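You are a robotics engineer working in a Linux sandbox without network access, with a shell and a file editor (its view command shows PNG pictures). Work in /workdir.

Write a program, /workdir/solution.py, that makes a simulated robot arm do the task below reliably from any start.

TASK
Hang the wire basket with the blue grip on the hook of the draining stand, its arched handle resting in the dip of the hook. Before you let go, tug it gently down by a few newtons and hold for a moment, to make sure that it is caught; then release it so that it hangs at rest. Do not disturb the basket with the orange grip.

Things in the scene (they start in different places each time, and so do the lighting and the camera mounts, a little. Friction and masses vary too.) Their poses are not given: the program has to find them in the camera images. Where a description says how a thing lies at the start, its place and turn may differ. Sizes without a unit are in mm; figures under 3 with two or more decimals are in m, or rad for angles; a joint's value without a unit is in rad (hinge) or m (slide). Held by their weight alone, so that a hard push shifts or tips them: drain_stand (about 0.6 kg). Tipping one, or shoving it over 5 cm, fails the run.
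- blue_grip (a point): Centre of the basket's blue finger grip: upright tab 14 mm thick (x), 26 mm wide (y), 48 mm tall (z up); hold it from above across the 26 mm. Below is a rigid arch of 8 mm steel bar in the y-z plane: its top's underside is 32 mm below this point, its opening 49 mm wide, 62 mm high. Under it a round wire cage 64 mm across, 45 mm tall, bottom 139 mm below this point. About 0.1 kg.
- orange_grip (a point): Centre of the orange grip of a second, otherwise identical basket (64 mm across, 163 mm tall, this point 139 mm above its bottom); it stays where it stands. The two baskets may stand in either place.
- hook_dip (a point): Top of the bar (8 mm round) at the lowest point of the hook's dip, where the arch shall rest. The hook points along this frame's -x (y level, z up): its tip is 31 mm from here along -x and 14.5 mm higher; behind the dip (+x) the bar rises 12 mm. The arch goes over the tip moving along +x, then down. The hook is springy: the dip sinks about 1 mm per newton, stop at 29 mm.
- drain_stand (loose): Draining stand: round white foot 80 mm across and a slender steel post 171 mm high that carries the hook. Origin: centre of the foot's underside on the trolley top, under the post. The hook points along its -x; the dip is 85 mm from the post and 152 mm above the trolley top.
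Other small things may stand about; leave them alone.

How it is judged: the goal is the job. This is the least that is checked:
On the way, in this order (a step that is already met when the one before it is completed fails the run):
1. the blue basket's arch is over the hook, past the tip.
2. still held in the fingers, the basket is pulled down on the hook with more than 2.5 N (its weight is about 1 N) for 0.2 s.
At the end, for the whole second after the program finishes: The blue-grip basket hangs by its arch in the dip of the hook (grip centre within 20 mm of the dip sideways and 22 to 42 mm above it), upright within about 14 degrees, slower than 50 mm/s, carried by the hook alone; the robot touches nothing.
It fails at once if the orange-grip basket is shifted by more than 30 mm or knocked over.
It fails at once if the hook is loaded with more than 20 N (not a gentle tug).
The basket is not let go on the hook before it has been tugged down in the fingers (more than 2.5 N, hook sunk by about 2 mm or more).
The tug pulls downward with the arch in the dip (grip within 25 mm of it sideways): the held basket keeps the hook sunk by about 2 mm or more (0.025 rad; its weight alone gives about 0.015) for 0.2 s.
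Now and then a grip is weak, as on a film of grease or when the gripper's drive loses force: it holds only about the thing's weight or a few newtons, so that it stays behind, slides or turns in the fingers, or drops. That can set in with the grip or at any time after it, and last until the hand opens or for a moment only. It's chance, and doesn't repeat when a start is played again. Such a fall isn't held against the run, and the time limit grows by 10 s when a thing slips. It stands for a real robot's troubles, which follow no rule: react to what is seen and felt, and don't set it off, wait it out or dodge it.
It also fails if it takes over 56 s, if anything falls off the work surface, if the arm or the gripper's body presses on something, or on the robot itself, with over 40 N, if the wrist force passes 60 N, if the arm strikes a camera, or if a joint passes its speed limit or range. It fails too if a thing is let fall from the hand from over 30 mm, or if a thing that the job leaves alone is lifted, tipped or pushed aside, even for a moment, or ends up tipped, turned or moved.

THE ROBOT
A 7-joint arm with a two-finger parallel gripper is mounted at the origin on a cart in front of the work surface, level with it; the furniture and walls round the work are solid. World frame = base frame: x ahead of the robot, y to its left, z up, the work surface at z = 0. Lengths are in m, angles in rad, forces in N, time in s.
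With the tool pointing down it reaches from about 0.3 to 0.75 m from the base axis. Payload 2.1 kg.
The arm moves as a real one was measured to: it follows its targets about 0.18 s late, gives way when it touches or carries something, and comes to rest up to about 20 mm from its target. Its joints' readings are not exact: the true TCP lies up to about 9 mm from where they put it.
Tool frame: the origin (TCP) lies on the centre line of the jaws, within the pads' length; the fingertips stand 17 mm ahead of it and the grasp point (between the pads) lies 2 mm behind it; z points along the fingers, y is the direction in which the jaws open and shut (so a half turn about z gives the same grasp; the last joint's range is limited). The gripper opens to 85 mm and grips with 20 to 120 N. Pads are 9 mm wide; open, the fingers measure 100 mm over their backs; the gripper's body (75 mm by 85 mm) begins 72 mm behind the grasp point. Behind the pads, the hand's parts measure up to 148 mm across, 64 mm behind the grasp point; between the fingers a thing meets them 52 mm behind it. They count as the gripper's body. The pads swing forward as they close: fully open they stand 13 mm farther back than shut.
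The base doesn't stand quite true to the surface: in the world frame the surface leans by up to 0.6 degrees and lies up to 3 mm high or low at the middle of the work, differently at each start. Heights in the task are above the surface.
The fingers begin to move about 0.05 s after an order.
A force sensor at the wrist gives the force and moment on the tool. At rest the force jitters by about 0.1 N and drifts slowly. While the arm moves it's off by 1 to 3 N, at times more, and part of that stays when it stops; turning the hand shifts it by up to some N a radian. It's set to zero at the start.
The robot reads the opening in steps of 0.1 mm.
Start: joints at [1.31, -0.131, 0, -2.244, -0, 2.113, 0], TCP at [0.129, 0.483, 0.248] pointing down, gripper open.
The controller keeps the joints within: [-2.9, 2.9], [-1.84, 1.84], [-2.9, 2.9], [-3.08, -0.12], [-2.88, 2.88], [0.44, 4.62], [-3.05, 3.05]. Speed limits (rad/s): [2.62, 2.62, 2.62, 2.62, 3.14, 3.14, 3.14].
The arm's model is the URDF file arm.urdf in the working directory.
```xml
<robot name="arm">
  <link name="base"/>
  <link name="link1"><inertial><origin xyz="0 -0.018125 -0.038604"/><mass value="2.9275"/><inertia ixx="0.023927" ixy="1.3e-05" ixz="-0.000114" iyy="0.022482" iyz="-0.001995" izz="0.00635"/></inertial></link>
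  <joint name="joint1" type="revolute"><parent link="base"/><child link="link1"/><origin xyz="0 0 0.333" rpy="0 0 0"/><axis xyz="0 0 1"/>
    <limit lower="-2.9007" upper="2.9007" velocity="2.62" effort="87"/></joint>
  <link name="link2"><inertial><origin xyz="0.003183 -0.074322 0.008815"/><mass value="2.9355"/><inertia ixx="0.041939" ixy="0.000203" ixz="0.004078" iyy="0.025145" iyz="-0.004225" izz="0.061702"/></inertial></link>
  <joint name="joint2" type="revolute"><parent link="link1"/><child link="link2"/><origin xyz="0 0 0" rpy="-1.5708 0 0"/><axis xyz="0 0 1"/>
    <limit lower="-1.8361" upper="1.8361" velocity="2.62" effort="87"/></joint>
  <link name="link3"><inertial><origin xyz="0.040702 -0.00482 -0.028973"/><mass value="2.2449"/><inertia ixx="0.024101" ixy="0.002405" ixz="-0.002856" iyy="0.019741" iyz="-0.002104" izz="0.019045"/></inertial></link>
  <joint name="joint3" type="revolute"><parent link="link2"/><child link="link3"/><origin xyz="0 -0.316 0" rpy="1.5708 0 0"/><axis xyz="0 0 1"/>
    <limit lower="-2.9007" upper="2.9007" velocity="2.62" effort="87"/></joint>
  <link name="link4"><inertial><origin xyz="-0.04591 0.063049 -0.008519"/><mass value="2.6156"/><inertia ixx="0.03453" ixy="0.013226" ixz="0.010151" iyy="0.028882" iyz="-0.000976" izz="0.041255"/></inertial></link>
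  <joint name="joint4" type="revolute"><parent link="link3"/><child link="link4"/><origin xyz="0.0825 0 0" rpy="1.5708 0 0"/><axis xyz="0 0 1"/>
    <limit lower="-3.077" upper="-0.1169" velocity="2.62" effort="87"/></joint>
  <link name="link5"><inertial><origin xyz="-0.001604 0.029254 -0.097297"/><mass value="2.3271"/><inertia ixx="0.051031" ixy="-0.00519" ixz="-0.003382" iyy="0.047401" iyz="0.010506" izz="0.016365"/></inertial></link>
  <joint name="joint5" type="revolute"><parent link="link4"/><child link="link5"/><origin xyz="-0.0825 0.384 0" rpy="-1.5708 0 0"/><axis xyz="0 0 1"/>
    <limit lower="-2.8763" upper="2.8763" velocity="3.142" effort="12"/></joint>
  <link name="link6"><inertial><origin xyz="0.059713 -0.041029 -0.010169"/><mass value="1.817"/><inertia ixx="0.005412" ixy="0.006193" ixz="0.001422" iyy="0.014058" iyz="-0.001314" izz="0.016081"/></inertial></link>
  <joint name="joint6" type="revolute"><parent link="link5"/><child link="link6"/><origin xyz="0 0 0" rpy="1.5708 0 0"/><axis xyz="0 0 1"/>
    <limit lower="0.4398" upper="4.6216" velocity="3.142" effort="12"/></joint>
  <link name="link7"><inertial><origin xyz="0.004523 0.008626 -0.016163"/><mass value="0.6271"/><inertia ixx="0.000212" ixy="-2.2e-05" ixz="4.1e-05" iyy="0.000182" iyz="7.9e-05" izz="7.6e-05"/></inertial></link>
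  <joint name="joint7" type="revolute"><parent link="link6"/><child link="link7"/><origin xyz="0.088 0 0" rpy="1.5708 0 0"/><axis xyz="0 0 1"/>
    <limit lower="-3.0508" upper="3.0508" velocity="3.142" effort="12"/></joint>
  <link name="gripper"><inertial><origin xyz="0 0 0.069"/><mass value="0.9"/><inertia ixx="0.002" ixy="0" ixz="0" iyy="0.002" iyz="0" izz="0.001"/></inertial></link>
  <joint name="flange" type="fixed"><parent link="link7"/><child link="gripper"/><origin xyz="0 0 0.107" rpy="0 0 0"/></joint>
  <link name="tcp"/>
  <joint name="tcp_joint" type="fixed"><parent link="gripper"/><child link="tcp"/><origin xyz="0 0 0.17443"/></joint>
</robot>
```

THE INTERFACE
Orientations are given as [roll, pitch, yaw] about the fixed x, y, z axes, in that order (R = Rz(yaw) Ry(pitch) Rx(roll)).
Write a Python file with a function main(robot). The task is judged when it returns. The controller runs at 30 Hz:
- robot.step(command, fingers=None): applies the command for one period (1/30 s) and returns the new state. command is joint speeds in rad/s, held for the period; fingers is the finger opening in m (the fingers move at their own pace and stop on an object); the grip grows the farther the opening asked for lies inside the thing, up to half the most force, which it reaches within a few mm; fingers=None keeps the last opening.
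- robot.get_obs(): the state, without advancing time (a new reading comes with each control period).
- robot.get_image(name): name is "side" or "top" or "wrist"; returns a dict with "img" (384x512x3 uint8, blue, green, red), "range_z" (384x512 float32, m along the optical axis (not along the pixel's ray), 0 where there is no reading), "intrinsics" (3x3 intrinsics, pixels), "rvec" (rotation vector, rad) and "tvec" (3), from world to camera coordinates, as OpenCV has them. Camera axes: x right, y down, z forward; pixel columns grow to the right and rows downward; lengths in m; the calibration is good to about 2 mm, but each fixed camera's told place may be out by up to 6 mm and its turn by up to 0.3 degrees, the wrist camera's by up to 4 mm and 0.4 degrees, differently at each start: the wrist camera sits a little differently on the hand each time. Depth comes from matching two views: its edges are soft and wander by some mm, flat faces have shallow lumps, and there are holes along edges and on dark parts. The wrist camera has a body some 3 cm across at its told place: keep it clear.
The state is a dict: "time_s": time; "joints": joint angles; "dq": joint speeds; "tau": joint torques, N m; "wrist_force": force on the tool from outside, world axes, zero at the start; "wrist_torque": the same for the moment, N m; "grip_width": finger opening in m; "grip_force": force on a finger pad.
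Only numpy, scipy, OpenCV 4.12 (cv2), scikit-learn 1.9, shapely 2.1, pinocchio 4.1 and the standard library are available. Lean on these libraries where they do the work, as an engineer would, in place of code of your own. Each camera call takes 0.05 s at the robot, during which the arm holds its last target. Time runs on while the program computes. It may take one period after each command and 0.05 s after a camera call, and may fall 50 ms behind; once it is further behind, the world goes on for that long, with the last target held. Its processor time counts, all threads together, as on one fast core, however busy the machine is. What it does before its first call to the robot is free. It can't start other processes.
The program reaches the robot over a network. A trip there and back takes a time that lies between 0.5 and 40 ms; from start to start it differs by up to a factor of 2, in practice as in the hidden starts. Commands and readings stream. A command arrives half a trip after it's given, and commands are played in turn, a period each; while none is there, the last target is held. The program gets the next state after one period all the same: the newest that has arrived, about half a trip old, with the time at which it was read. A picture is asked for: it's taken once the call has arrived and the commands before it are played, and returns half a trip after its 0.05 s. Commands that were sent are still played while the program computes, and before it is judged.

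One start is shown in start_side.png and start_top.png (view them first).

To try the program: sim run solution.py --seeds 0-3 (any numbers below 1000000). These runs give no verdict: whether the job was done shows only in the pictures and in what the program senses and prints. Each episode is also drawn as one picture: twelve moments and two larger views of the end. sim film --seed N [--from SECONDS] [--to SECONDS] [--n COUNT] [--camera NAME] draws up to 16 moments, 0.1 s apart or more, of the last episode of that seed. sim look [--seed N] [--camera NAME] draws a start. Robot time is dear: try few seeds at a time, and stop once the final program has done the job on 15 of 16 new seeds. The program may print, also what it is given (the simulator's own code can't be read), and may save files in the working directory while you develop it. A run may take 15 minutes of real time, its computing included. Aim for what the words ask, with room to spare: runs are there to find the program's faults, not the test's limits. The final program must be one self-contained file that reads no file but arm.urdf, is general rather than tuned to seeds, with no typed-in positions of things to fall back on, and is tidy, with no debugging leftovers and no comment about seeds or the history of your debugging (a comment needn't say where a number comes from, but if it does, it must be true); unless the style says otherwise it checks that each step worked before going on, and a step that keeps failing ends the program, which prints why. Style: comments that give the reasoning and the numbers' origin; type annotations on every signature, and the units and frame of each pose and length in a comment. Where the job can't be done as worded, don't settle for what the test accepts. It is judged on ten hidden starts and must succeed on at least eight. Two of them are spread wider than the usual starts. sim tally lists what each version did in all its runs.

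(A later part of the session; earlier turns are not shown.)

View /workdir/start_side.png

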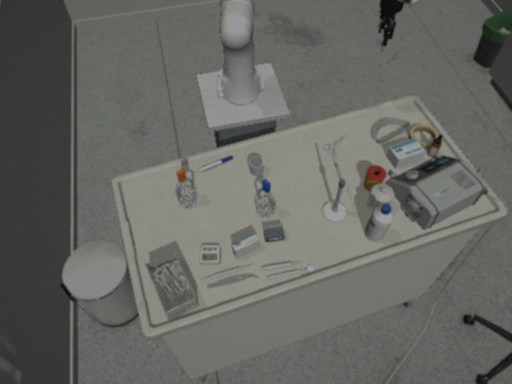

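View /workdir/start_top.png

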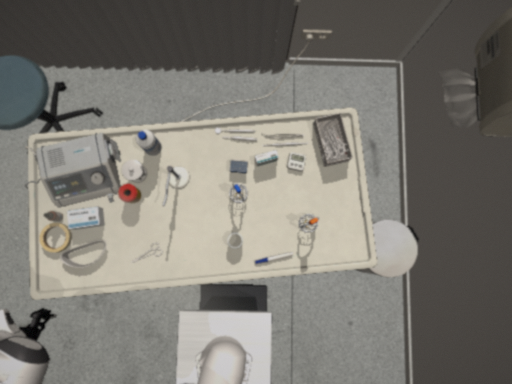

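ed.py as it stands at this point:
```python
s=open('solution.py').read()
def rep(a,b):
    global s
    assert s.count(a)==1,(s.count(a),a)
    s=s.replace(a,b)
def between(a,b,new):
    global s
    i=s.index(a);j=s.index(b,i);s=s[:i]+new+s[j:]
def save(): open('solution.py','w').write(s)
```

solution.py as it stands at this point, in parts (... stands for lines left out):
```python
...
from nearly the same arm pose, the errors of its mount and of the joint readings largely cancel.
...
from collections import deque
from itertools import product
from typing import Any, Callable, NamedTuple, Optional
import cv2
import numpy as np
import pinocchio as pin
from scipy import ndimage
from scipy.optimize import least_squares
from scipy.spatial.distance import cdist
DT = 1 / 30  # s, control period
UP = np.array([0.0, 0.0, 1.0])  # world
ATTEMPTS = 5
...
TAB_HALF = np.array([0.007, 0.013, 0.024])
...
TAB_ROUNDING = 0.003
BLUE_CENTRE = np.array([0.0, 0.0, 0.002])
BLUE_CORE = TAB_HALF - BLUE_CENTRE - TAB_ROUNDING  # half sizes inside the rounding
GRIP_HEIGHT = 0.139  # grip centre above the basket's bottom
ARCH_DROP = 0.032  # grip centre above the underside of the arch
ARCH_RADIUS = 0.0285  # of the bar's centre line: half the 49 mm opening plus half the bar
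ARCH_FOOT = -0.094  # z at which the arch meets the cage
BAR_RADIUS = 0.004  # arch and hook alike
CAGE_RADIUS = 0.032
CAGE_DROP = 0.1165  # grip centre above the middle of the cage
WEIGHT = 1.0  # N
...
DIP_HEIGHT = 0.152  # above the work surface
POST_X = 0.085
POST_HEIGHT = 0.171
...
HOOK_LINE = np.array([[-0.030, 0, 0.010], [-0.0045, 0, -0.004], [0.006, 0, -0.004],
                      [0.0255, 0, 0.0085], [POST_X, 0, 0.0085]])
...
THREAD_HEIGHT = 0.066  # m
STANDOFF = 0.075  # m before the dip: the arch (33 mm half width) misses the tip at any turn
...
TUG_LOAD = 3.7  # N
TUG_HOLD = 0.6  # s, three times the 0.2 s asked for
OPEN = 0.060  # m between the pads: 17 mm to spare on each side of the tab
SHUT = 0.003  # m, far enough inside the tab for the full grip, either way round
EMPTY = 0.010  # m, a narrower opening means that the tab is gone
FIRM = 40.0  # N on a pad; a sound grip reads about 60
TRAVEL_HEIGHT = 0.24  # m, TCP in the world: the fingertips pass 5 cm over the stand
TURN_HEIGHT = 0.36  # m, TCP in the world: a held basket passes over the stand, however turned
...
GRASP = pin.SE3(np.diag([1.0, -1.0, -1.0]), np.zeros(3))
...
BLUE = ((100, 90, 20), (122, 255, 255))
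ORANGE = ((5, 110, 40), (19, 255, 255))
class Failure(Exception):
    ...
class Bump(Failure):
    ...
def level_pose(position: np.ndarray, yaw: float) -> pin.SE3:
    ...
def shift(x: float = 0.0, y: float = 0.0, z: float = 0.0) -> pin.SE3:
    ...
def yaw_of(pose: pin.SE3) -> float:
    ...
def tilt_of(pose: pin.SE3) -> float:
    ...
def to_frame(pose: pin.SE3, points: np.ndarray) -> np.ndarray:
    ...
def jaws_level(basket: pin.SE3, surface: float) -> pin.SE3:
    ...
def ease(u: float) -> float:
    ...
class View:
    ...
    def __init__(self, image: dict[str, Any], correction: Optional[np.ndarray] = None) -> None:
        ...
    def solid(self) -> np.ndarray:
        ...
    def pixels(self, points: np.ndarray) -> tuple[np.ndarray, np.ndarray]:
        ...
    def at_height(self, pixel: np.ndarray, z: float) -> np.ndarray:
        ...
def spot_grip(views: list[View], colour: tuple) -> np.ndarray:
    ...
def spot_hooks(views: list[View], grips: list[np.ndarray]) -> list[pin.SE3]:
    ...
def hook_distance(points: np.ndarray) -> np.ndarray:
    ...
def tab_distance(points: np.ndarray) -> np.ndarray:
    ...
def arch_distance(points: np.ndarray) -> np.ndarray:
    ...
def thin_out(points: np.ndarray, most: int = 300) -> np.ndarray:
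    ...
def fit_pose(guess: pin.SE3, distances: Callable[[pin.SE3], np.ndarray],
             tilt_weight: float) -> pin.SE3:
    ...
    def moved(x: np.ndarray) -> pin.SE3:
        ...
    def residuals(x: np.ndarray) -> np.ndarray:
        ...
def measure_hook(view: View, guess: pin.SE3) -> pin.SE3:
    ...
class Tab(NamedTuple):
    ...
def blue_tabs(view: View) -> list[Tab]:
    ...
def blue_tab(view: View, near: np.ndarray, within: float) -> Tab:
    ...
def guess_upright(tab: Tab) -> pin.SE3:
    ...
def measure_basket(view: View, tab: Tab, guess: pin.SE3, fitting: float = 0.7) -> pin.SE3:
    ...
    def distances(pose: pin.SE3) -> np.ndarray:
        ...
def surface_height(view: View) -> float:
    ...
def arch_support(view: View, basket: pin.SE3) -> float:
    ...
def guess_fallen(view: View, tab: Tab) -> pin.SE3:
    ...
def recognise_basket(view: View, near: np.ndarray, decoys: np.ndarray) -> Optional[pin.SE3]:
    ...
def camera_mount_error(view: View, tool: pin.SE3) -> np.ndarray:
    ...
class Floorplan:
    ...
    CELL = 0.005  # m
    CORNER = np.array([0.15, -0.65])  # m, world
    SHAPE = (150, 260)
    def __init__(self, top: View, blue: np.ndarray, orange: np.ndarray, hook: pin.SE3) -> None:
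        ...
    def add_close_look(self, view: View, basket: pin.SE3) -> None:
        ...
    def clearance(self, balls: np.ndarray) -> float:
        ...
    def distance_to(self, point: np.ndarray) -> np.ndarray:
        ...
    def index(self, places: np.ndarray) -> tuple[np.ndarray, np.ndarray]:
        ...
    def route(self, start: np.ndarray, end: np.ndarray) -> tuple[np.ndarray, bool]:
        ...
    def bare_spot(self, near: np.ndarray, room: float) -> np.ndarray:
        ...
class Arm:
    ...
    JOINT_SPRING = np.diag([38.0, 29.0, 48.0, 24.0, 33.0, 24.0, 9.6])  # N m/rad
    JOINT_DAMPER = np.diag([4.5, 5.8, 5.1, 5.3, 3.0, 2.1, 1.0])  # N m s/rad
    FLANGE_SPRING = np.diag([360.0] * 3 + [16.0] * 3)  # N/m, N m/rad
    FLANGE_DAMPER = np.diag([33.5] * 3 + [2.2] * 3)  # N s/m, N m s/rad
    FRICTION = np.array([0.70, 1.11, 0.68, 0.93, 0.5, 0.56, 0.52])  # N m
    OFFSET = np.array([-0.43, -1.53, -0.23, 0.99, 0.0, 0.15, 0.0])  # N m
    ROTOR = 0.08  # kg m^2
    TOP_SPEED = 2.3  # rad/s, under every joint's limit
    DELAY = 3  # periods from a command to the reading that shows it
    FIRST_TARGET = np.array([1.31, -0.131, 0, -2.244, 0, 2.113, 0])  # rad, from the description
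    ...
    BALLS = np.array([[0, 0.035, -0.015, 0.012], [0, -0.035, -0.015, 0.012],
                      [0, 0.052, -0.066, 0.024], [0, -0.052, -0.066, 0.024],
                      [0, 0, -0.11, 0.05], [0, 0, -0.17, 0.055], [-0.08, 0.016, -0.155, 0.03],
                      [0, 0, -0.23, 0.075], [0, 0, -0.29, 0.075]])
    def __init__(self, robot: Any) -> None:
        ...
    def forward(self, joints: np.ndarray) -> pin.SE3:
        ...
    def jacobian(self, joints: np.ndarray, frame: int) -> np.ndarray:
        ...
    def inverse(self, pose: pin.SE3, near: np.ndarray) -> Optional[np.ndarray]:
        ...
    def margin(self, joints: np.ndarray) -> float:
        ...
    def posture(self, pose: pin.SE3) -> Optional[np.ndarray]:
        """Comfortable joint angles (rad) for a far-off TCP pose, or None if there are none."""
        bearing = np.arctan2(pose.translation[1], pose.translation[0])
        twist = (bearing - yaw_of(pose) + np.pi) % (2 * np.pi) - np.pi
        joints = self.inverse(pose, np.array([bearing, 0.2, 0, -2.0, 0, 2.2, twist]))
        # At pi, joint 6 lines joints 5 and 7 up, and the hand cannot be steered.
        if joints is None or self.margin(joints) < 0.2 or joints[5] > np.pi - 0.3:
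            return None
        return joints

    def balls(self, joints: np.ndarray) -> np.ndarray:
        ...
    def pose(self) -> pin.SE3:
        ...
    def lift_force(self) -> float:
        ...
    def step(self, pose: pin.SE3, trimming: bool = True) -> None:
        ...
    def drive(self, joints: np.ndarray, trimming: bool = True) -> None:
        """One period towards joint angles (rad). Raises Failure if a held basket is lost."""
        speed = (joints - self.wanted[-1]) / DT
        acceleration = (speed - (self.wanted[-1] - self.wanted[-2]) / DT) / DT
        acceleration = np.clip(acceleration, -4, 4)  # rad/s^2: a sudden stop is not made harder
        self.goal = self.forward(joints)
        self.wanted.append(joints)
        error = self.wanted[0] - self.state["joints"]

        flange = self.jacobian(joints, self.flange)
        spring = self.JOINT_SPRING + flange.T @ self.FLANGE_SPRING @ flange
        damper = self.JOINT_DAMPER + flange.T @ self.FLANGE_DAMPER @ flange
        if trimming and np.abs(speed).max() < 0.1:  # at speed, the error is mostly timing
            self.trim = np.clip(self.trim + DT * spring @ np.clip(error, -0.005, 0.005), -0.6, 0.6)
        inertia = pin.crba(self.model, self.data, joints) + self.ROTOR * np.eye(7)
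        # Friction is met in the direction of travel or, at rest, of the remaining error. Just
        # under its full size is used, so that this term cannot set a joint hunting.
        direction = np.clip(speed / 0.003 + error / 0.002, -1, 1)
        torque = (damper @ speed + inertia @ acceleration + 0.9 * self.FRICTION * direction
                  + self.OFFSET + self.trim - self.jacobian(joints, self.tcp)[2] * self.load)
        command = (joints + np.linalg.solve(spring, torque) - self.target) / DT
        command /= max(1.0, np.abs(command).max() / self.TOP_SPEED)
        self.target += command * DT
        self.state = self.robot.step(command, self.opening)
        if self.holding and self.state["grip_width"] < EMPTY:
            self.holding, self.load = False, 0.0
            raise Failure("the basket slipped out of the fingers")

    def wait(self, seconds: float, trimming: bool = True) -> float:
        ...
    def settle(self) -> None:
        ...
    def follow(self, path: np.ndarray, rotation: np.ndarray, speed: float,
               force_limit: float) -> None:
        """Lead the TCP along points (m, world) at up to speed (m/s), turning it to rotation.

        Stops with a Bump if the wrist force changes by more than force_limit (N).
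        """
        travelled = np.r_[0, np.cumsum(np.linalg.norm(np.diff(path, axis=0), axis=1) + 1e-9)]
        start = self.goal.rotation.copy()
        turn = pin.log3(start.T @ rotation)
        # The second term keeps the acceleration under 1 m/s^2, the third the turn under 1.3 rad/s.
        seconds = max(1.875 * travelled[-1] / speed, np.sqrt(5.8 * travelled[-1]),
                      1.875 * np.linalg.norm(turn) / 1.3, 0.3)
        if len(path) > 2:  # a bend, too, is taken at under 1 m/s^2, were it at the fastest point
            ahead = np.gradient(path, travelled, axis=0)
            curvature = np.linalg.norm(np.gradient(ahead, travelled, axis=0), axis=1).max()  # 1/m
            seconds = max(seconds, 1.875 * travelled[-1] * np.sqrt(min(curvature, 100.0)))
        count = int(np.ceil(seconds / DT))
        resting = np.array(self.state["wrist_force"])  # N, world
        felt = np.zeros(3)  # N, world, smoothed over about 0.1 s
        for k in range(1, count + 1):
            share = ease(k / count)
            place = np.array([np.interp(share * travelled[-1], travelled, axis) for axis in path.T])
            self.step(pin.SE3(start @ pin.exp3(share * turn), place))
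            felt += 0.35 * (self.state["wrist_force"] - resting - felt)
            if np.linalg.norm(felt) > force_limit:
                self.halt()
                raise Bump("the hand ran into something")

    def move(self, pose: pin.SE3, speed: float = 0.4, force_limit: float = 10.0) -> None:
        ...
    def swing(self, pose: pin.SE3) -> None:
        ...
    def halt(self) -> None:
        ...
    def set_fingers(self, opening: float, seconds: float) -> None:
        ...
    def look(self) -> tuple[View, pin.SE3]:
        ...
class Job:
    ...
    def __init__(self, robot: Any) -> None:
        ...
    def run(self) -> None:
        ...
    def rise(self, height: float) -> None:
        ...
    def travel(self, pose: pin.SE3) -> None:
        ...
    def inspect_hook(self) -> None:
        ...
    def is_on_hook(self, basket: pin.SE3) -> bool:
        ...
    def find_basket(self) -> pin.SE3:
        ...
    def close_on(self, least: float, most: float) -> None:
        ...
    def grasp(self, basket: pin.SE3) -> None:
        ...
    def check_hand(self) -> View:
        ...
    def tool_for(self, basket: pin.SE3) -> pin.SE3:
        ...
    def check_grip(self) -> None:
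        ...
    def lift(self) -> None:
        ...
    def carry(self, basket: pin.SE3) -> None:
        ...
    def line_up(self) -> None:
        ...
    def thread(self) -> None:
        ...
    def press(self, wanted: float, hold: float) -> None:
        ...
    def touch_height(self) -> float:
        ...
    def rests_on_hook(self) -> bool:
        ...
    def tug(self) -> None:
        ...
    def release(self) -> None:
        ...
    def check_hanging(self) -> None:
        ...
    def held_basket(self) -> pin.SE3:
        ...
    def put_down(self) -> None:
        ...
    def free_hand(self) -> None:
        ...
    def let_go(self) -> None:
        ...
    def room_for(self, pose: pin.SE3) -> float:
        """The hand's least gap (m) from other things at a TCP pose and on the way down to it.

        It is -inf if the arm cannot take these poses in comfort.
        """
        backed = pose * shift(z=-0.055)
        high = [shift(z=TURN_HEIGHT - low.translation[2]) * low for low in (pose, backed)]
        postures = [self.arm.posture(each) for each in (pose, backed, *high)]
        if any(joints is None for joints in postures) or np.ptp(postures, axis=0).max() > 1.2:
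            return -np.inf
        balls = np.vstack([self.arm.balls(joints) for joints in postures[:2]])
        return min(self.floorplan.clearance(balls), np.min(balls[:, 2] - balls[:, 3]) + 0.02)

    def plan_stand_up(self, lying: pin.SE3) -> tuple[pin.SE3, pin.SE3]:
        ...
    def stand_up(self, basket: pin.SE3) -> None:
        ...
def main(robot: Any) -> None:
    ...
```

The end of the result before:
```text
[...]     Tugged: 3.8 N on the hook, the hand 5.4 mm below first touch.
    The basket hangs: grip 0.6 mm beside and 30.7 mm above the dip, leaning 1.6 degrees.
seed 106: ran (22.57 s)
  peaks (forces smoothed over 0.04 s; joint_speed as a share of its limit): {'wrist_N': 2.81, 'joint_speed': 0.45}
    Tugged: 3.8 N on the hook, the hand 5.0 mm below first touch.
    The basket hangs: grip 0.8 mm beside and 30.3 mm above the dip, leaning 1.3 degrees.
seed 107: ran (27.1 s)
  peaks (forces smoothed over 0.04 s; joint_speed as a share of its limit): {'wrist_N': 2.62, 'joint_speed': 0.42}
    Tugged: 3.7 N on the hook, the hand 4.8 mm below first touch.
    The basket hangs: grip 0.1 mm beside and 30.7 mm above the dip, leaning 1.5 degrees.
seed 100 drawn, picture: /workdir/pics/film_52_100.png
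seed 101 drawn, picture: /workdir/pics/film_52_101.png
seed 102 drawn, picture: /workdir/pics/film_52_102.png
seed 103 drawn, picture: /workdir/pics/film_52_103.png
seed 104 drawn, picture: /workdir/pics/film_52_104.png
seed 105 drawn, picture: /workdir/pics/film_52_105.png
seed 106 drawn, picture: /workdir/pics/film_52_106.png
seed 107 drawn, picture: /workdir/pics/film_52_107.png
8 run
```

```bash
cd /workdir; cat solution.py harness.py inj_drop.py > devC.py; sim run devC.py --seeds 4-5 | grep -v "printed\|drawn"; sim run devC.py --seeds 24 | grep -v "printed\|drawn"; sim tally | tail -3
```

View /workdir/pics/film_52_104.png

```text
seed 4: ran (51.65 s, 0.19 s of it while the program computed)
  peaks (forces smoothed over 0.04 s; joint_speed as a share of its limit): {'wrist_N': 3.21, 'joint_speed': 0.48}
    INJECT drop at 10.475 [ 0.596 -0.189  0.223]
    Attempt 1, at 10.9 s: the basket slipped out of the fingers.
    Tugged: 3.7 N on the hook, the hand 5.0 mm below first touch.
    The basket hangs: grip 0.6 mm beside and 30.1 mm above the dip, leaning 1.8 degrees.
    hook [0.623 0.1   0.157] -0.01 stood [0.521 0.006 0.143] 1.51 mount [ 0.7 -0.4  0. ]
    inspect_hook 2.7 | find_basket 4.4 | grasp 7.7 [-1.3, 0.0, -0.7, -0.3, -1.1, -0.9] | lift 8.4 | carry 10.9 | free_hand 12.1 | find_basket 12.9 | stand_up 27.9 | find_basket 31.2 | grasp 36.0 [0.8, 0.1, -0.4, -0.3, -0.2, -0.2] | lift 36.8 | carry 39.8 | line_up 40.3 | thread 41.9 | tug 47.5 [0.8, -0.0, -0.4, 0.1, -0.1, -0.3] | release 49.7 | check_hanging 50.2
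    tug peak [-0.33  0.24  3.94] min grip force 0.0
    data/r1799220152111008860.pkl
seed 5: ran (50.46 s, 0.2 s of it while the program computed)
  peaks (forces smoothed over 0.04 s; joint_speed as a share of its limit): {'wrist_N': 4.96, 'joint_speed': 0.49}
    INJECT drop at 11.8583 [0.434 0.176 0.222]
    Attempt 1, at 12.3 s: the basket slipped out of the fingers.
    Tugged: 3.9 N on the hook, the hand 5.4 mm below first touch.
    The basket hangs: grip 1.8 mm beside and 30.0 mm above the dip, leaning 2.2 degrees.
    hook [0.513 0.175 0.156] -0.06 stood [0.366 0.345 0.144] 0.44 mount [2.3 0.6 0. ]
    inspect_hook 2.3 | find_basket 3.9 | grasp 8.3 [0.0, 0.1, -0.6, -0.1, -0.6, 0.5] | lift 9.0 | carry 12.3 | free_hand 13.5 | find_basket 14.3 | stand_up 28.6 | find_basket 32.0 | grasp 35.4 [-1.1, 0.1, -0.9, -0.1, -1.5, 0.5] | lift 36.1 | carry 38.4 | line_up 39.0 | thread 40.5 | tug 46.2 [-0.9, 0.1, -1.0, -0.0, -1.3, 0.3] | release 48.4 | check_hanging 48.9
    tug peak [-0.3   0.3   4.19] min grip force 0.0
    data/r1799220143969189739.pkl
2 run
seed 24: ran (18.17 s, 0.36 s of it while the program computed)
  peaks (forces smoothed over 0.04 s; joint_speed as a share of its limit): {'wrist_N': 2.83, 'joint_speed': 0.4}
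    INJECT drop at 9.9917 [0.49  0.033 0.224]
    Attempt 1, at 10.4 s: the basket slipped out of the fingers.
    Attempt 2, at 13.7 s: the basket has fallen over where the hand has no room to stand it up.
    Attempt 3, at 15.2 s: the basket has fallen over where the hand has no room to stand it up.
    Attempt 4, at 15.9 s: the basket has fallen over where the hand has no room to stand it up.
    Attempt 5, at 16.6 s: the basket has fallen over where the hand has no room to stand it up.
    Giving up: 5 attempts failed.
    hook [0.598 0.128 0.158] 0.28 stood [ 0.435 -0.078  0.14 ] -0.33 mount [ 2.5 -3.3  0. ]
    inspect_hook 2.5 | find_basket 4.0 | grasp 7.5 [-0.7, -0.0, -0.2, 0.0, -1.4, 0.6] | lift 8.4 | carry 10.4 | free_hand 11.6 | find_basket 13.7 | stand_up 13.7 | free_hand 13.7 | find_basket 15.2 | stand_up 15.2 | free_hand 15.2 | find_basket 15.9 | stand_up 15.9 | free_hand 15.9 | find_basket 16.6 | stand_up 16.6
    data/r1799220248991319726.pkl
1 run
version 17, devC.py: 1 runs, on seeds 24; peak wrist force 4 N, highest fall 62 mm, largest shift of a thing to be left alone 0 mm
version 18, solution.py as it stands: 8 runs, on seeds 100-107; peak wrist force 4 N, highest fall 0 mm, largest shift of a thing to be left alone 0 mm
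version 19, devC.py: 3 runs, on seeds 4-5,24; peak wrist force 5 N, highest fall 63 mm, largest shift of a thing to be left alone 0 mm
```

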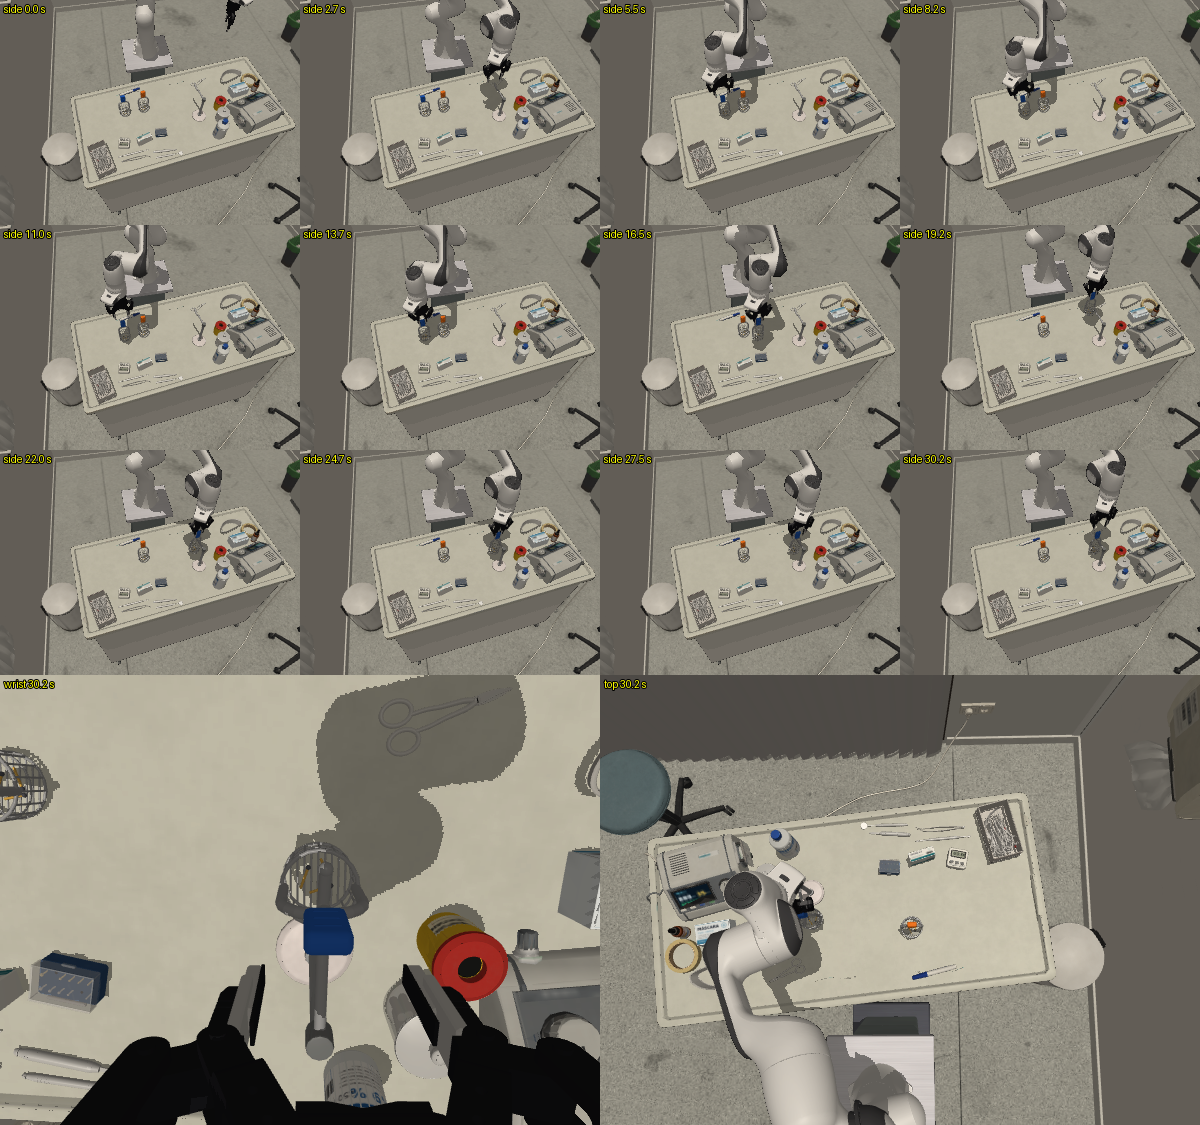

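```bash
cd /workdir; cat > off8.py <<'E'
from solution import *
import pickle
np.set_printoptions(precision=2,suppress=True)
class R:
    def __init__(s,d):s.d=d
    def get_obs(s):return s.d['ims'][0]['obs']
    def get_image(s,n):return [i for i in s.d['ims'] if i['name']==n][0]
for f in 'data/r1799220248991319726.pkl','data/r1799219508825312353.pkl':
  d=pickle.load(open(f,'rb'));j=Job(R(d));v=View([i for i in d['ims'] if i['tag']=='stand_up'][0]);b=recognise_basket(v,np.array([.4,0,0]),j.decoys);print(b.translation,b.rotation[:,2]);j.floorplan.add_close_look(v,b);L=jaws_level(b,0)
  for sl,tw in product(np.radians([45,65,85,100]),(0,np.pi)):
    g=pin.SE3(pin.exp3(np.array([0,sl,0])),np.zeros(3))*GRASP*level_pose(np.zeros(3),tw);p=L*g;be=np.arctan2(*p.translation[1::-1]);t=(be-yaw_of(p)+np.pi)%(2*np.pi)-np.pi
    print(round(sl,2),round(tw),j.room_for(p),[j.arm.inverse(x,np.array([be,.2,0,-2,0,2.2,t])) for x in(p,p*shift(z=-.055),shift(z=.33)*p)])
E
python3 off8.py
```

```text
[0.33 0.14 0.03] [-0.91  0.43 -0.  ]
0.79 0 -inf [array([ 0.75,  0.04,  0.  , -2.87, -1.72,  2.41,  2.82]), array([ 0.9 , -0.17,  0.  , -2.96, -1.45,  2.37,  2.65]), array([ 0.91, -0.93,  0.  , -2.78, -0.83,  1.92,  1.62])]
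0.79 3 -inf [array([ 0.75,  0.04,  0.  , -2.87, -1.72,  2.41, -0.32]), array([ 0.9 , -0.17,  0.  , -2.96, -1.45,  2.37, -0.49]), array([ 0.91, -0.93,  0.  , -2.78, -0.83,  1.92, -1.53])]
1.13 0 -inf [array([ 0.43, -0.03,  0.  , -2.86, -1.5 ,  2.81,  2.32]), array([ 0.54, -0.3 ,  0.  , -2.99, -1.08,  2.73,  1.98]), array([ 0.67, -0.85,  0.  , -2.63, -0.42,  1.95,  1.24])]
1.13 3 -inf [array([ 0.43, -0.03,  0.  , -2.86, -1.5 ,  2.81, -0.82]), array([ 0.54, -0.3 ,  0.  , -2.99, -1.08,  2.73, -1.16]), array([ 0.67, -0.85,  0.  , -2.63, -0.42,  1.95, -1.9 ])]
1.48 0 -inf [array([ 0.4 , -0.04,  0.  , -2.89, -0.28,  2.9 ,  1.1 ]), array([ 0.44, -0.26,  0.  , -2.9 , -0.16,  2.69,  1.02]), array([ 0.46, -0.68,  0.  , -2.45, -0.07,  1.82,  0.92])]
1.48 3 -inf [array([ 0.4 , -0.04,  0.  , -2.89, -0.28,  2.9 , -2.04]), array([ 0.44, -0.26,  0.  , -2.9 , -0.16,  2.69, -2.12]), array([ 0.46, -0.68,  0.  , -2.45, -0.07,  1.82, -2.23])]
1.75 0 0.05461288000870486 [array([ 0.37,  0.02,  0.  , -2.74,  0.25,  2.63,  0.58]), array([ 0.33, -0.13,  0.  , -2.71,  0.19,  2.45,  0.62]), array([ 0.32, -0.52,  0.  , -2.3 ,  0.12,  1.65,  0.74])]
1.75 3 0.054612880008705025 [array([ 0.37,  0.02,  0.  , -2.74,  0.25,  2.63, -2.56]), array([ 0.33, -0.13,  0.  , -2.71,  0.19,  2.45, -2.52]), array([ 0.32, -0.52,  0.  , -2.3 ,  0.12,  1.65, -2.4 ])]
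[0.24 0.18 0.03] [-0.81  0.59 -0.01]
0.79 0 -inf [array([ 1.14,  0.06,  0.  , -2.87, -1.18,  2.28,  2.86]), array([ 1.31, -0.08,  0.  , -2.87, -0.95,  2.18,  2.74]), array([ 1.33, -0.81,  0.  , -2.66, -0.72,  1.5 ,  2.04])]
0.79 3 0.046962549024278384 [array([ 1.14,  0.06,  0.  , -2.87, -1.18,  2.28, -0.28]), array([ 1.31, -0.08,  0.  , -2.87, -0.95,  2.18, -0.4 ]), array([ 1.33, -0.81,  0.  , -2.66, -0.72,  1.5 , -1.1 ])]
1.13 0 -inf [array([ 0.81, -0.13,  0.  , -2.98, -1.12,  2.65,  2.5 ]), array([ 0.97, -0.37,  0.  , -3.03, -0.78,  2.49,  2.27]), array([ 1.04, -0.9 ,  0.  , -2.62, -0.44,  1.66,  1.73])]
1.13 3 -inf [array([ 0.81, -0.13,  0.  , -2.98, -1.12,  2.65, -0.65]), array([ 0.97, -0.37,  0.  , -3.03, -0.78,  2.49, -0.87]), array([ 1.04, -0.9 ,  0.  , -2.62, -0.44,  1.66, -1.41])]
1.48 0 -inf [None, None, array([ 0.72, -0.88,  0.  , -2.56, -0.09,  1.71,  1.36])]
1.48 3 -inf [None, None, array([ 0.72, -0.88,  0.  , -2.56, -0.09,  1.71, -1.78])]
1.75 0 -inf [array([ 0.6 , -0.14,  0.  , -2.98,  0.42,  2.75,  0.83]), array([ 0.53, -0.36,  0.  , -2.97,  0.26,  2.52,  0.94]), array([ 0.5 , -0.79,  0.  , -2.5 ,  0.15,  1.64,  1.11])]
1.75 3 -inf [array([ 0.6 , -0.14,  0.  , -2.98,  0.42,  2.75, -2.31]), array([ 0.53, -0.36,  0.  , -2.97,  0.26,  2.52, -2.21]), array([ 0.5 , -0.79,  0.  , -2.5 ,  0.15,  1.64, -2.03])]
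```

```bash
cd /workdir; python3 - <<'E'
from ed import *
rep("self.margin(joints) < 0.2 or","self.margin(joints) < 0.1 or")
rep("np.ptp(postures, axis=0).max() > 1.2","np.ptp(postures, axis=0).max() > 1.4")
rep('''        return min(self.floorplan.clearance(balls), np.min(balls[:, 2] - balls[:, 3]) + 0.02)''','''        column = np.hypot(balls[:, 0], balls[:, 1]) - 0.12  # m, from the robot's own base column
        floor = balls[:, 2] + 0.02  # m: the fingers have to come close to the surface
        return min(self.floorplan.clearance(balls), np.min(np.minimum(column, floor) - balls[:, 3]))''')
rep('''        count = int(np.ceil(seconds / DT))
''','''
        def pose_at(share: float) -> pin.SE3:
            """The TCP pose a share of the way along."""
            place = [np.interp(share * travelled[-1], travelled, axis) for axis in path.T]
            return pin.SE3(start @ pin.exp3(share * turn), np.array(place))

        joints = self.wanted[-1]
        for k in range(1, 11):  # a dry run in tenths: all in reach, and no joint over 1.8 rad/s
            before, joints = joints, self.inverse(pose_at(k / 10), joints)
            if joints is None:
                raise Failure("the path leaves the arm's reach")
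            seconds = max(seconds, 1.875 * 10 * np.abs(joints - before).max() / 1.8)
        count = int(np.ceil(seconds / DT))
''')
between("            share = ease(k / count)\n","            felt += 0.35","            self.step(pose_at(ease(k / count)))\n")
rep('''        command = (joints + np.linalg.solve(spring, torque) - self.target) / DT
''','''        ahead = np.clip(joints + np.linalg.solve(spring, torque),
                        self.model.lowerPositionLimit + 0.01, self.model.upperPositionLimit - 0.01)
        command = (ahead - self.target) / DT
''')
save()
E
awk 'length>100{print FNR": "length}' solution.py; cat solution.py harness.py inj_drop.py > devC.py; sim run devC.py --seeds 24 | grep -v "printed\|drawn"
```

```text
seed 24: ran (48.99 s, 0.17 s of it while the program computed)
  peaks (forces smoothed over 0.04 s; joint_speed as a share of its limit): {'wrist_N': 5.05, 'joint_speed': 0.53}
    INJECT drop at 9.9917 [0.49  0.033 0.224]
    Attempt 1, at 10.4 s: the basket slipped out of the fingers.
    Tugged: 3.5 N on the hook, the hand 4.6 mm below first touch.
    The basket hangs: grip 1.2 mm beside and 30.5 mm above the dip, leaning 1.7 degrees.
    hook [0.598 0.128 0.158] 0.28 stood [0.365 0.149 0.141] 0.87 mount [ 2.5 -3.3  0. ]
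    inspect_hook 2.5 | find_basket 4.0 | grasp 7.5 [-0.7, -0.0, -0.2, 0.0, -1.4, 0.6] | lift 8.4 | carry 10.4 | free_hand 11.6 | find_basket 13.7 | stand_up 27.4 | find_basket 30.7 | grasp 34.0 [-0.1, -0.2, -0.4, -0.2, -1.4, -0.2] | lift 34.8 | carry 37.1 | line_up 37.7 | thread 39.2 | tug 44.9 [-0.1, -0.2, -3.9, -0.2, -1.7, 0.1] | release 47.0 | check_hanging 47.5
    tug peak [-0.18  0.02  3.76] min grip force 0.0
    data/r1799220441801022083.pkl
1 run
```

```bash
cd /workdir; python3 -m py_compile solution.py && md5sum solution.py; sim tally | tail -3; sim run solution.py --seeds 200-207 | grep -v "printed"
```

```text
8f3df3886f2e05d5e1e2be80aa973b95  solution.py
version 19, devC.py: 3 runs, on seeds 4-5,24; peak wrist force 5 N, highest fall 63 mm, largest shift of a thing to be left alone 0 mm
version 20, devC.py: 1 runs, on seeds 24; peak wrist force 5 N, highest fall 63 mm, largest shift of a thing to be left alone 0 mm
The program as it stands hasn't run.
seed 200: ran (25.48 s)
  peaks (forces smoothed over 0.04 s; joint_speed as a share of its limit): {'wrist_N': 2.86, 'joint_speed': 0.39}
    Tugged: 3.7 N on the hook, the hand 5.2 mm below first touch.
    The basket hangs: grip 0.5 mm beside and 30.1 mm above the dip, leaning 2.0 degrees.
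seed 201: ran (26.81 s)
  peaks (forces smoothed over 0.04 s; joint_speed as a share of its limit): {'wrist_N': 2.85, 'joint_speed': 0.41}
    Tugged: 3.5 N on the hook, the hand 5.1 mm below first touch.
    The basket hangs: grip 0.8 mm beside and 30.5 mm above the dip, leaning 1.9 degrees.
seed 202: ran (32.37 s)
  peaks (forces smoothed over 0.04 s; joint_speed as a share of its limit): {'wrist_N': 2.63, 'joint_speed': 0.45}
    Attempt 1, at 9.0 s: the grip has gone slack.
    Tugged: 3.7 N on the hook, the hand 4.7 mm below first touch.
    The basket hangs: grip 0.6 mm beside and 30.5 mm above the dip, leaning 1.3 degrees.
seed 203: ran (25.73 s)
  peaks (forces smoothed over 0.04 s; joint_speed as a share of its limit): {'wrist_N': 2.84, 'joint_speed': 0.45}
    Tugged: 3.7 N on the hook, the hand 4.6 mm below first touch.
    The basket hangs: grip 0.2 mm beside and 30.2 mm above the dip, leaning 1.9 degrees.
seed 204: ran (25.9 s)
  peaks (forces smoothed over 0.04 s; joint_speed as a share of its limit): {'wrist_N': 3.03, 'joint_speed': 0.43}
    Tugged: 3.9 N on the hook, the hand 4.8 mm below first touch.
    The basket hangs: grip 0.5 mm beside and 30.6 mm above the dip, leaning 1.1 degrees.
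seed 205: ran (26.73 s)
  peaks (forces smoothed over 0.04 s; joint_speed as a share of its limit): {'wrist_N': 2.79, 'joint_speed': 0.42}
    Tugged: 3.5 N on the hook, the hand 4.9 mm below first touch.
    The basket hangs: grip 0.4 mm beside and 30.1 mm above the dip, leaning 2.1 degrees.
seed 206: ran (24.62 s)
  peaks (forces smoothed over 0.04 s; joint_speed as a share of its limit): {'wrist_N': 2.48, 'joint_speed': 0.42}
    Tugged: 3.4 N on the hook, the hand 3.9 mm below first touch.
    The basket hangs: grip 0.6 mm beside and 30.7 mm above the dip, leaning 1.8 degrees.
seed 207: ran (33.93 s)
  peaks (forces smoothed over 0.04 s; joint_speed as a share of its limit): {'wrist_N': 2.71, 'joint_speed': 0.42}
    Attempt 1, at 8.9 s: the grip is slack.
    Tugged: 3.6 N on the hook, the hand 4.5 mm below first touch.
    The basket hangs: grip 0.7 mm beside and 30.6 mm above the dip, leaning 1.6 degrees.
seed 200 drawn, picture: /workdir/pics/film_64_200.png
seed 201 drawn, picture: /workdir/pics/film_64_201.png
seed 202 drawn, picture: /workdir/pics/film_64_202.png
seed 203 drawn, picture: /workdir/pics/film_64_203.png
seed 204 drawn, picture: /workdir/pics/film_64_204.png
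seed 205 drawn, picture: /workdir/pics/film_64_205.png
seed 206 drawn, picture: /workdir/pics/film_64_206.png
seed 207 drawn, picture: /workdir/pics/film_64_207.png
8 run
```

```bash
cd /workdir; sim run solution.py --seeds 208-215 | grep -v "printed\|drawn"; sim tally | tail -2
python3 - <<'E'
import cv2,glob,os,numpy as np,ast
I=[]
for s in range(200,216):
    f=max(glob.glob('pics/film_*_%d.png'%s),key=os.path.getmtime);im=cv2.imread(f)[675:,:600];I.append(cv2.putText(cv2.resize(im,(480,360)),str(s),(400,25),0,.8,(0,0,255),2))
cv2.imwrite('pics/ends.png',np.vstack([np.hstack(I[i:i+4]) for i in range(0,16,4)]))
t=ast.parse(open('solution.py').read())
print('unannotated',[n.name for n in ast.walk(t) if isinstance(n,ast.FunctionDef) and (n.returns is None or any(a.annotation is None and a.arg!='self' for a in n.args.args))])
E
grep -n -i "seed\|debug\|pickle\|open(" solution.py; md5sum solution.py
```

View /workdir/pics/ends.png

```text
seed 208: ran (26.78 s)
  peaks (forces smoothed over 0.04 s; joint_speed as a share of its limit): {'wrist_N': 2.69, 'joint_speed': 0.33}
    Tugged: 3.5 N on the hook, the hand 4.1 mm below first touch.
    The basket hangs: grip 0.6 mm beside and 30.8 mm above the dip, leaning 2.6 degrees.
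seed 209: ran (23.47 s)
  peaks (forces smoothed over 0.04 s; joint_speed as a share of its limit): {'wrist_N': 2.81, 'joint_speed': 0.37}
    Tugged: 3.7 N on the hook, the hand 4.5 mm below first touch.
    The basket hangs: grip 0.3 mm beside and 30.5 mm above the dip, leaning 1.1 degrees.
seed 210: ran (29.4 s)
  peaks (forces smoothed over 0.04 s; joint_speed as a share of its limit): {'wrist_N': 3.26, 'joint_speed': 0.45}
    Attempt 1, at 7.1 s: the grip is slack.
    Tugged: 3.6 N on the hook, the hand 3.9 mm below first touch.
    The basket hangs: grip 1.2 mm beside and 30.8 mm above the dip, leaning 1.3 degrees.
seed 211: ran (23.7 s)
  peaks (forces smoothed over 0.04 s; joint_speed as a share of its limit): {'wrist_N': 2.9, 'joint_speed': 0.41}
    Tugged: 3.9 N on the hook, the hand 4.7 mm below first touch.
    The basket hangs: grip 1.3 mm beside and 30.6 mm above the dip, leaning 1.7 degrees.
seed 212: ran (22.19 s)
  peaks (forces smoothed over 0.04 s; joint_speed as a share of its limit): {'wrist_N': 2.94, 'joint_speed': 0.4}
    Tugged: 3.8 N on the hook, the hand 5.0 mm below first touch.
    The basket hangs: grip 0.8 mm beside and 30.4 mm above the dip, leaning 1.7 degrees.
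seed 213: ran (21.97 s)
  peaks (forces smoothed over 0.04 s; joint_speed as a share of its limit): {'wrist_N': 2.83, 'joint_speed': 0.42}
    Tugged: 3.7 N on the hook, the hand 4.7 mm below first touch.
    The basket hangs: grip 0.9 mm beside and 30.4 mm above the dip, leaning 1.7 degrees.
seed 214: ran (34.67 s)
  peaks (forces smoothed over 0.04 s; joint_speed as a share of its limit): {'wrist_N': 5.2, 'joint_speed': 0.43}
    Attempt 1, at 13.5 s: the basket slid 6 mm and turned 1 degrees in the fingers.
    Tugged: 3.7 N on the hook, the hand 4.7 mm below first touch.
    The basket hangs: grip 0.7 mm beside and 30.2 mm above the dip, leaning 1.7 degrees.
seed 215: ran (25.87 s)
  peaks (forces smoothed over 0.04 s; joint_speed as a share of its limit): {'wrist_N': 2.61, 'joint_speed': 0.42}
    Tugged: 3.8 N on the hook, the hand 4.8 mm below first touch.
    The basket hangs: grip 0.6 mm beside and 30.5 mm above the dip, leaning 1.5 degrees.
8 run
version 20, devC.py: 1 runs, on seeds 24; peak wrist force 5 N, highest fall 63 mm, largest shift of a thing to be left alone 0 mm
version 21, solution.py as it stands: 16 runs, on seeds 200-215; peak wrist force 5 N, highest fall 0 mm, largest shift of a thing to be left alone 0 mm
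unannotated []
8f3df3886f2e05d5e1e2be80aa973b95  solution.py
```

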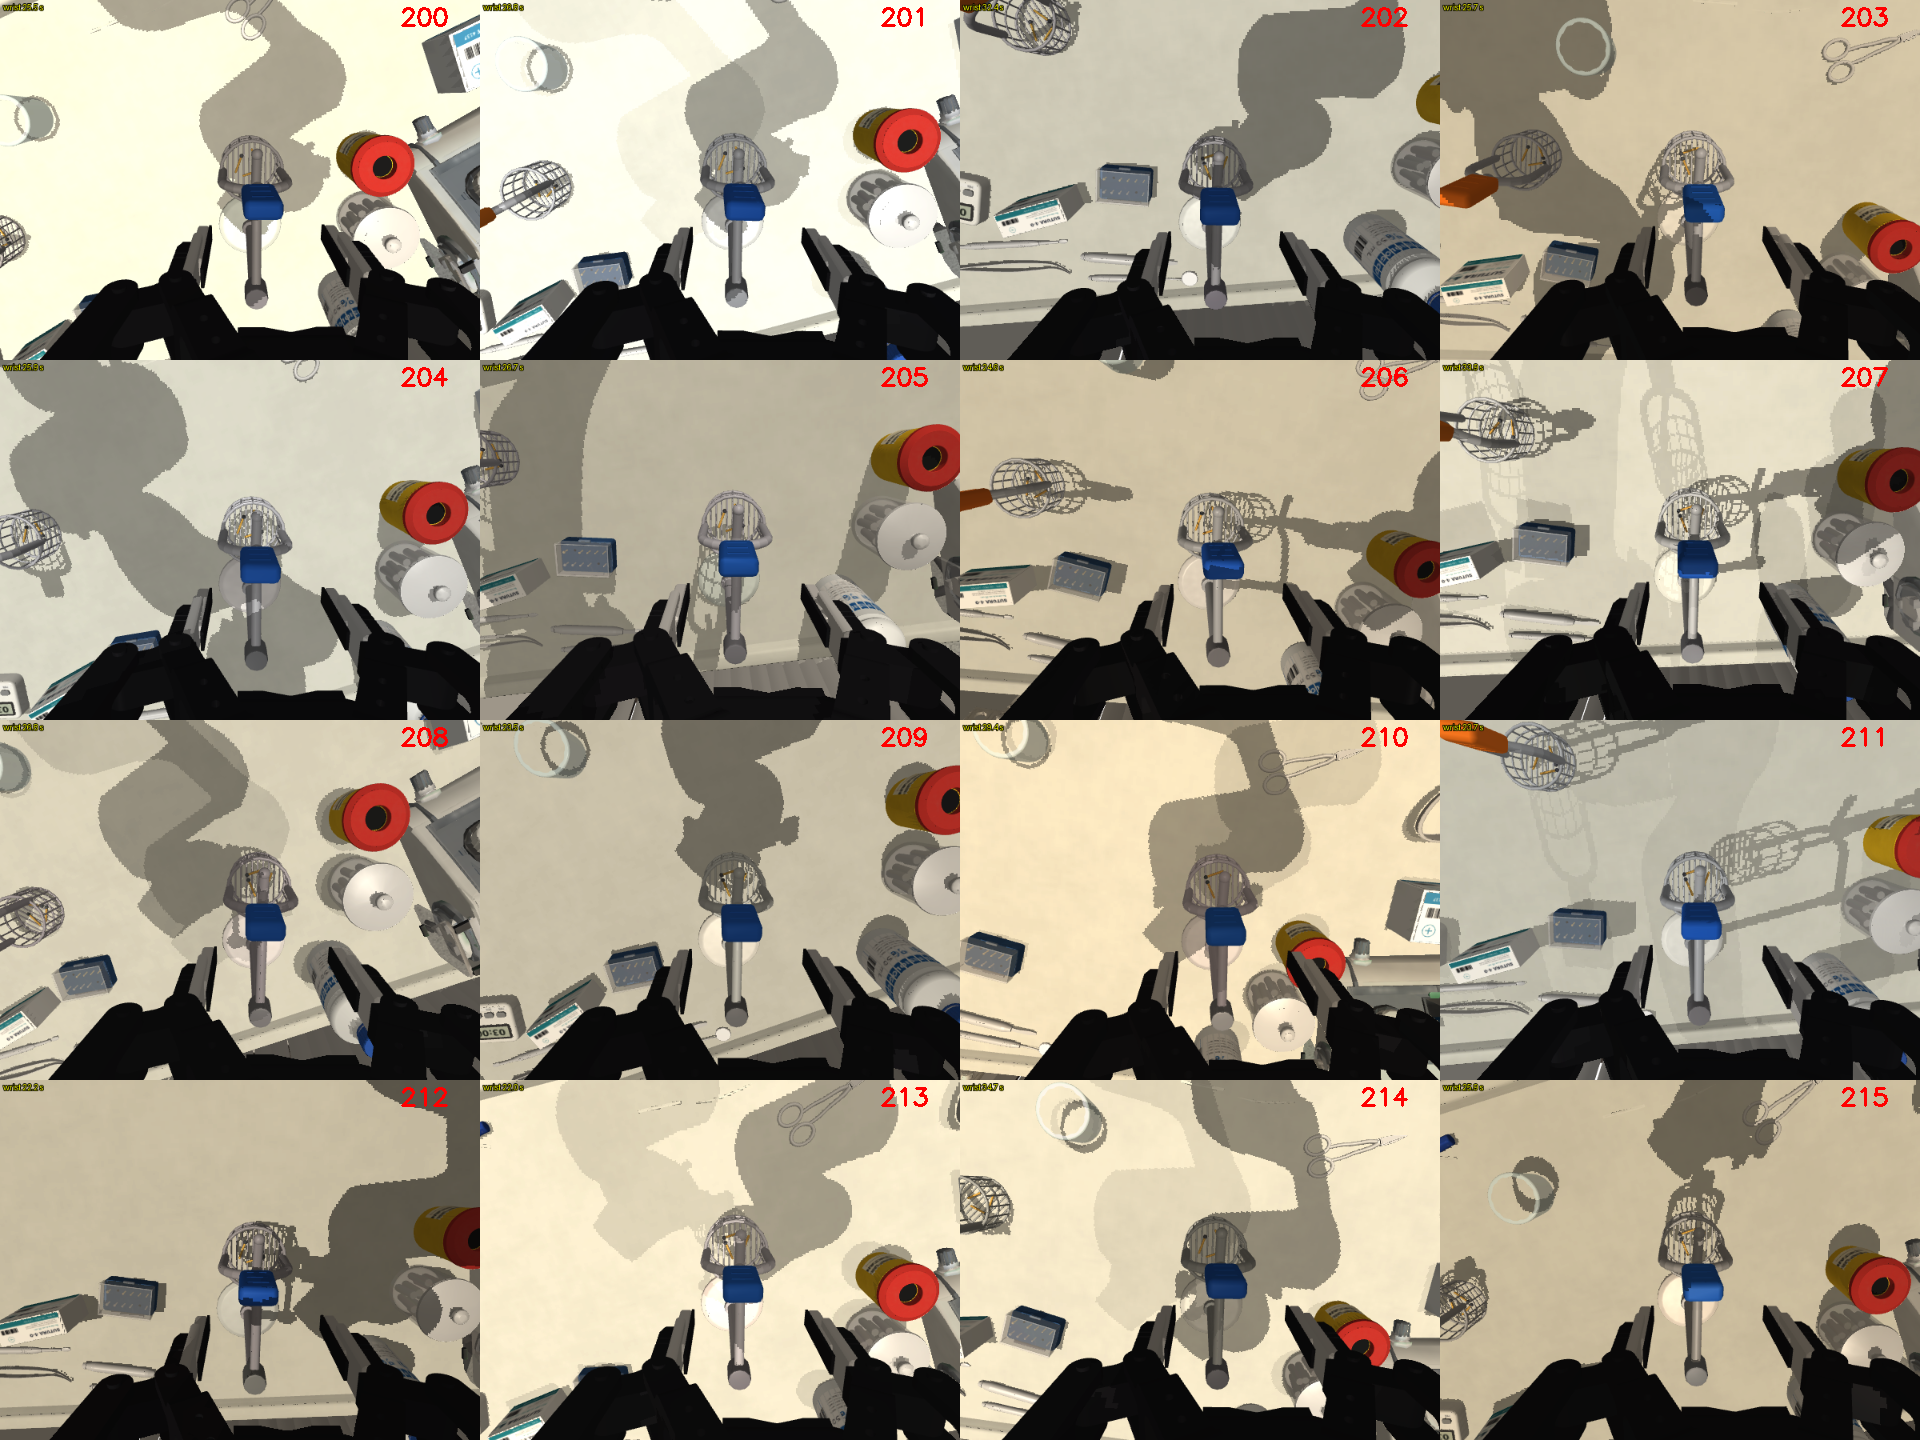

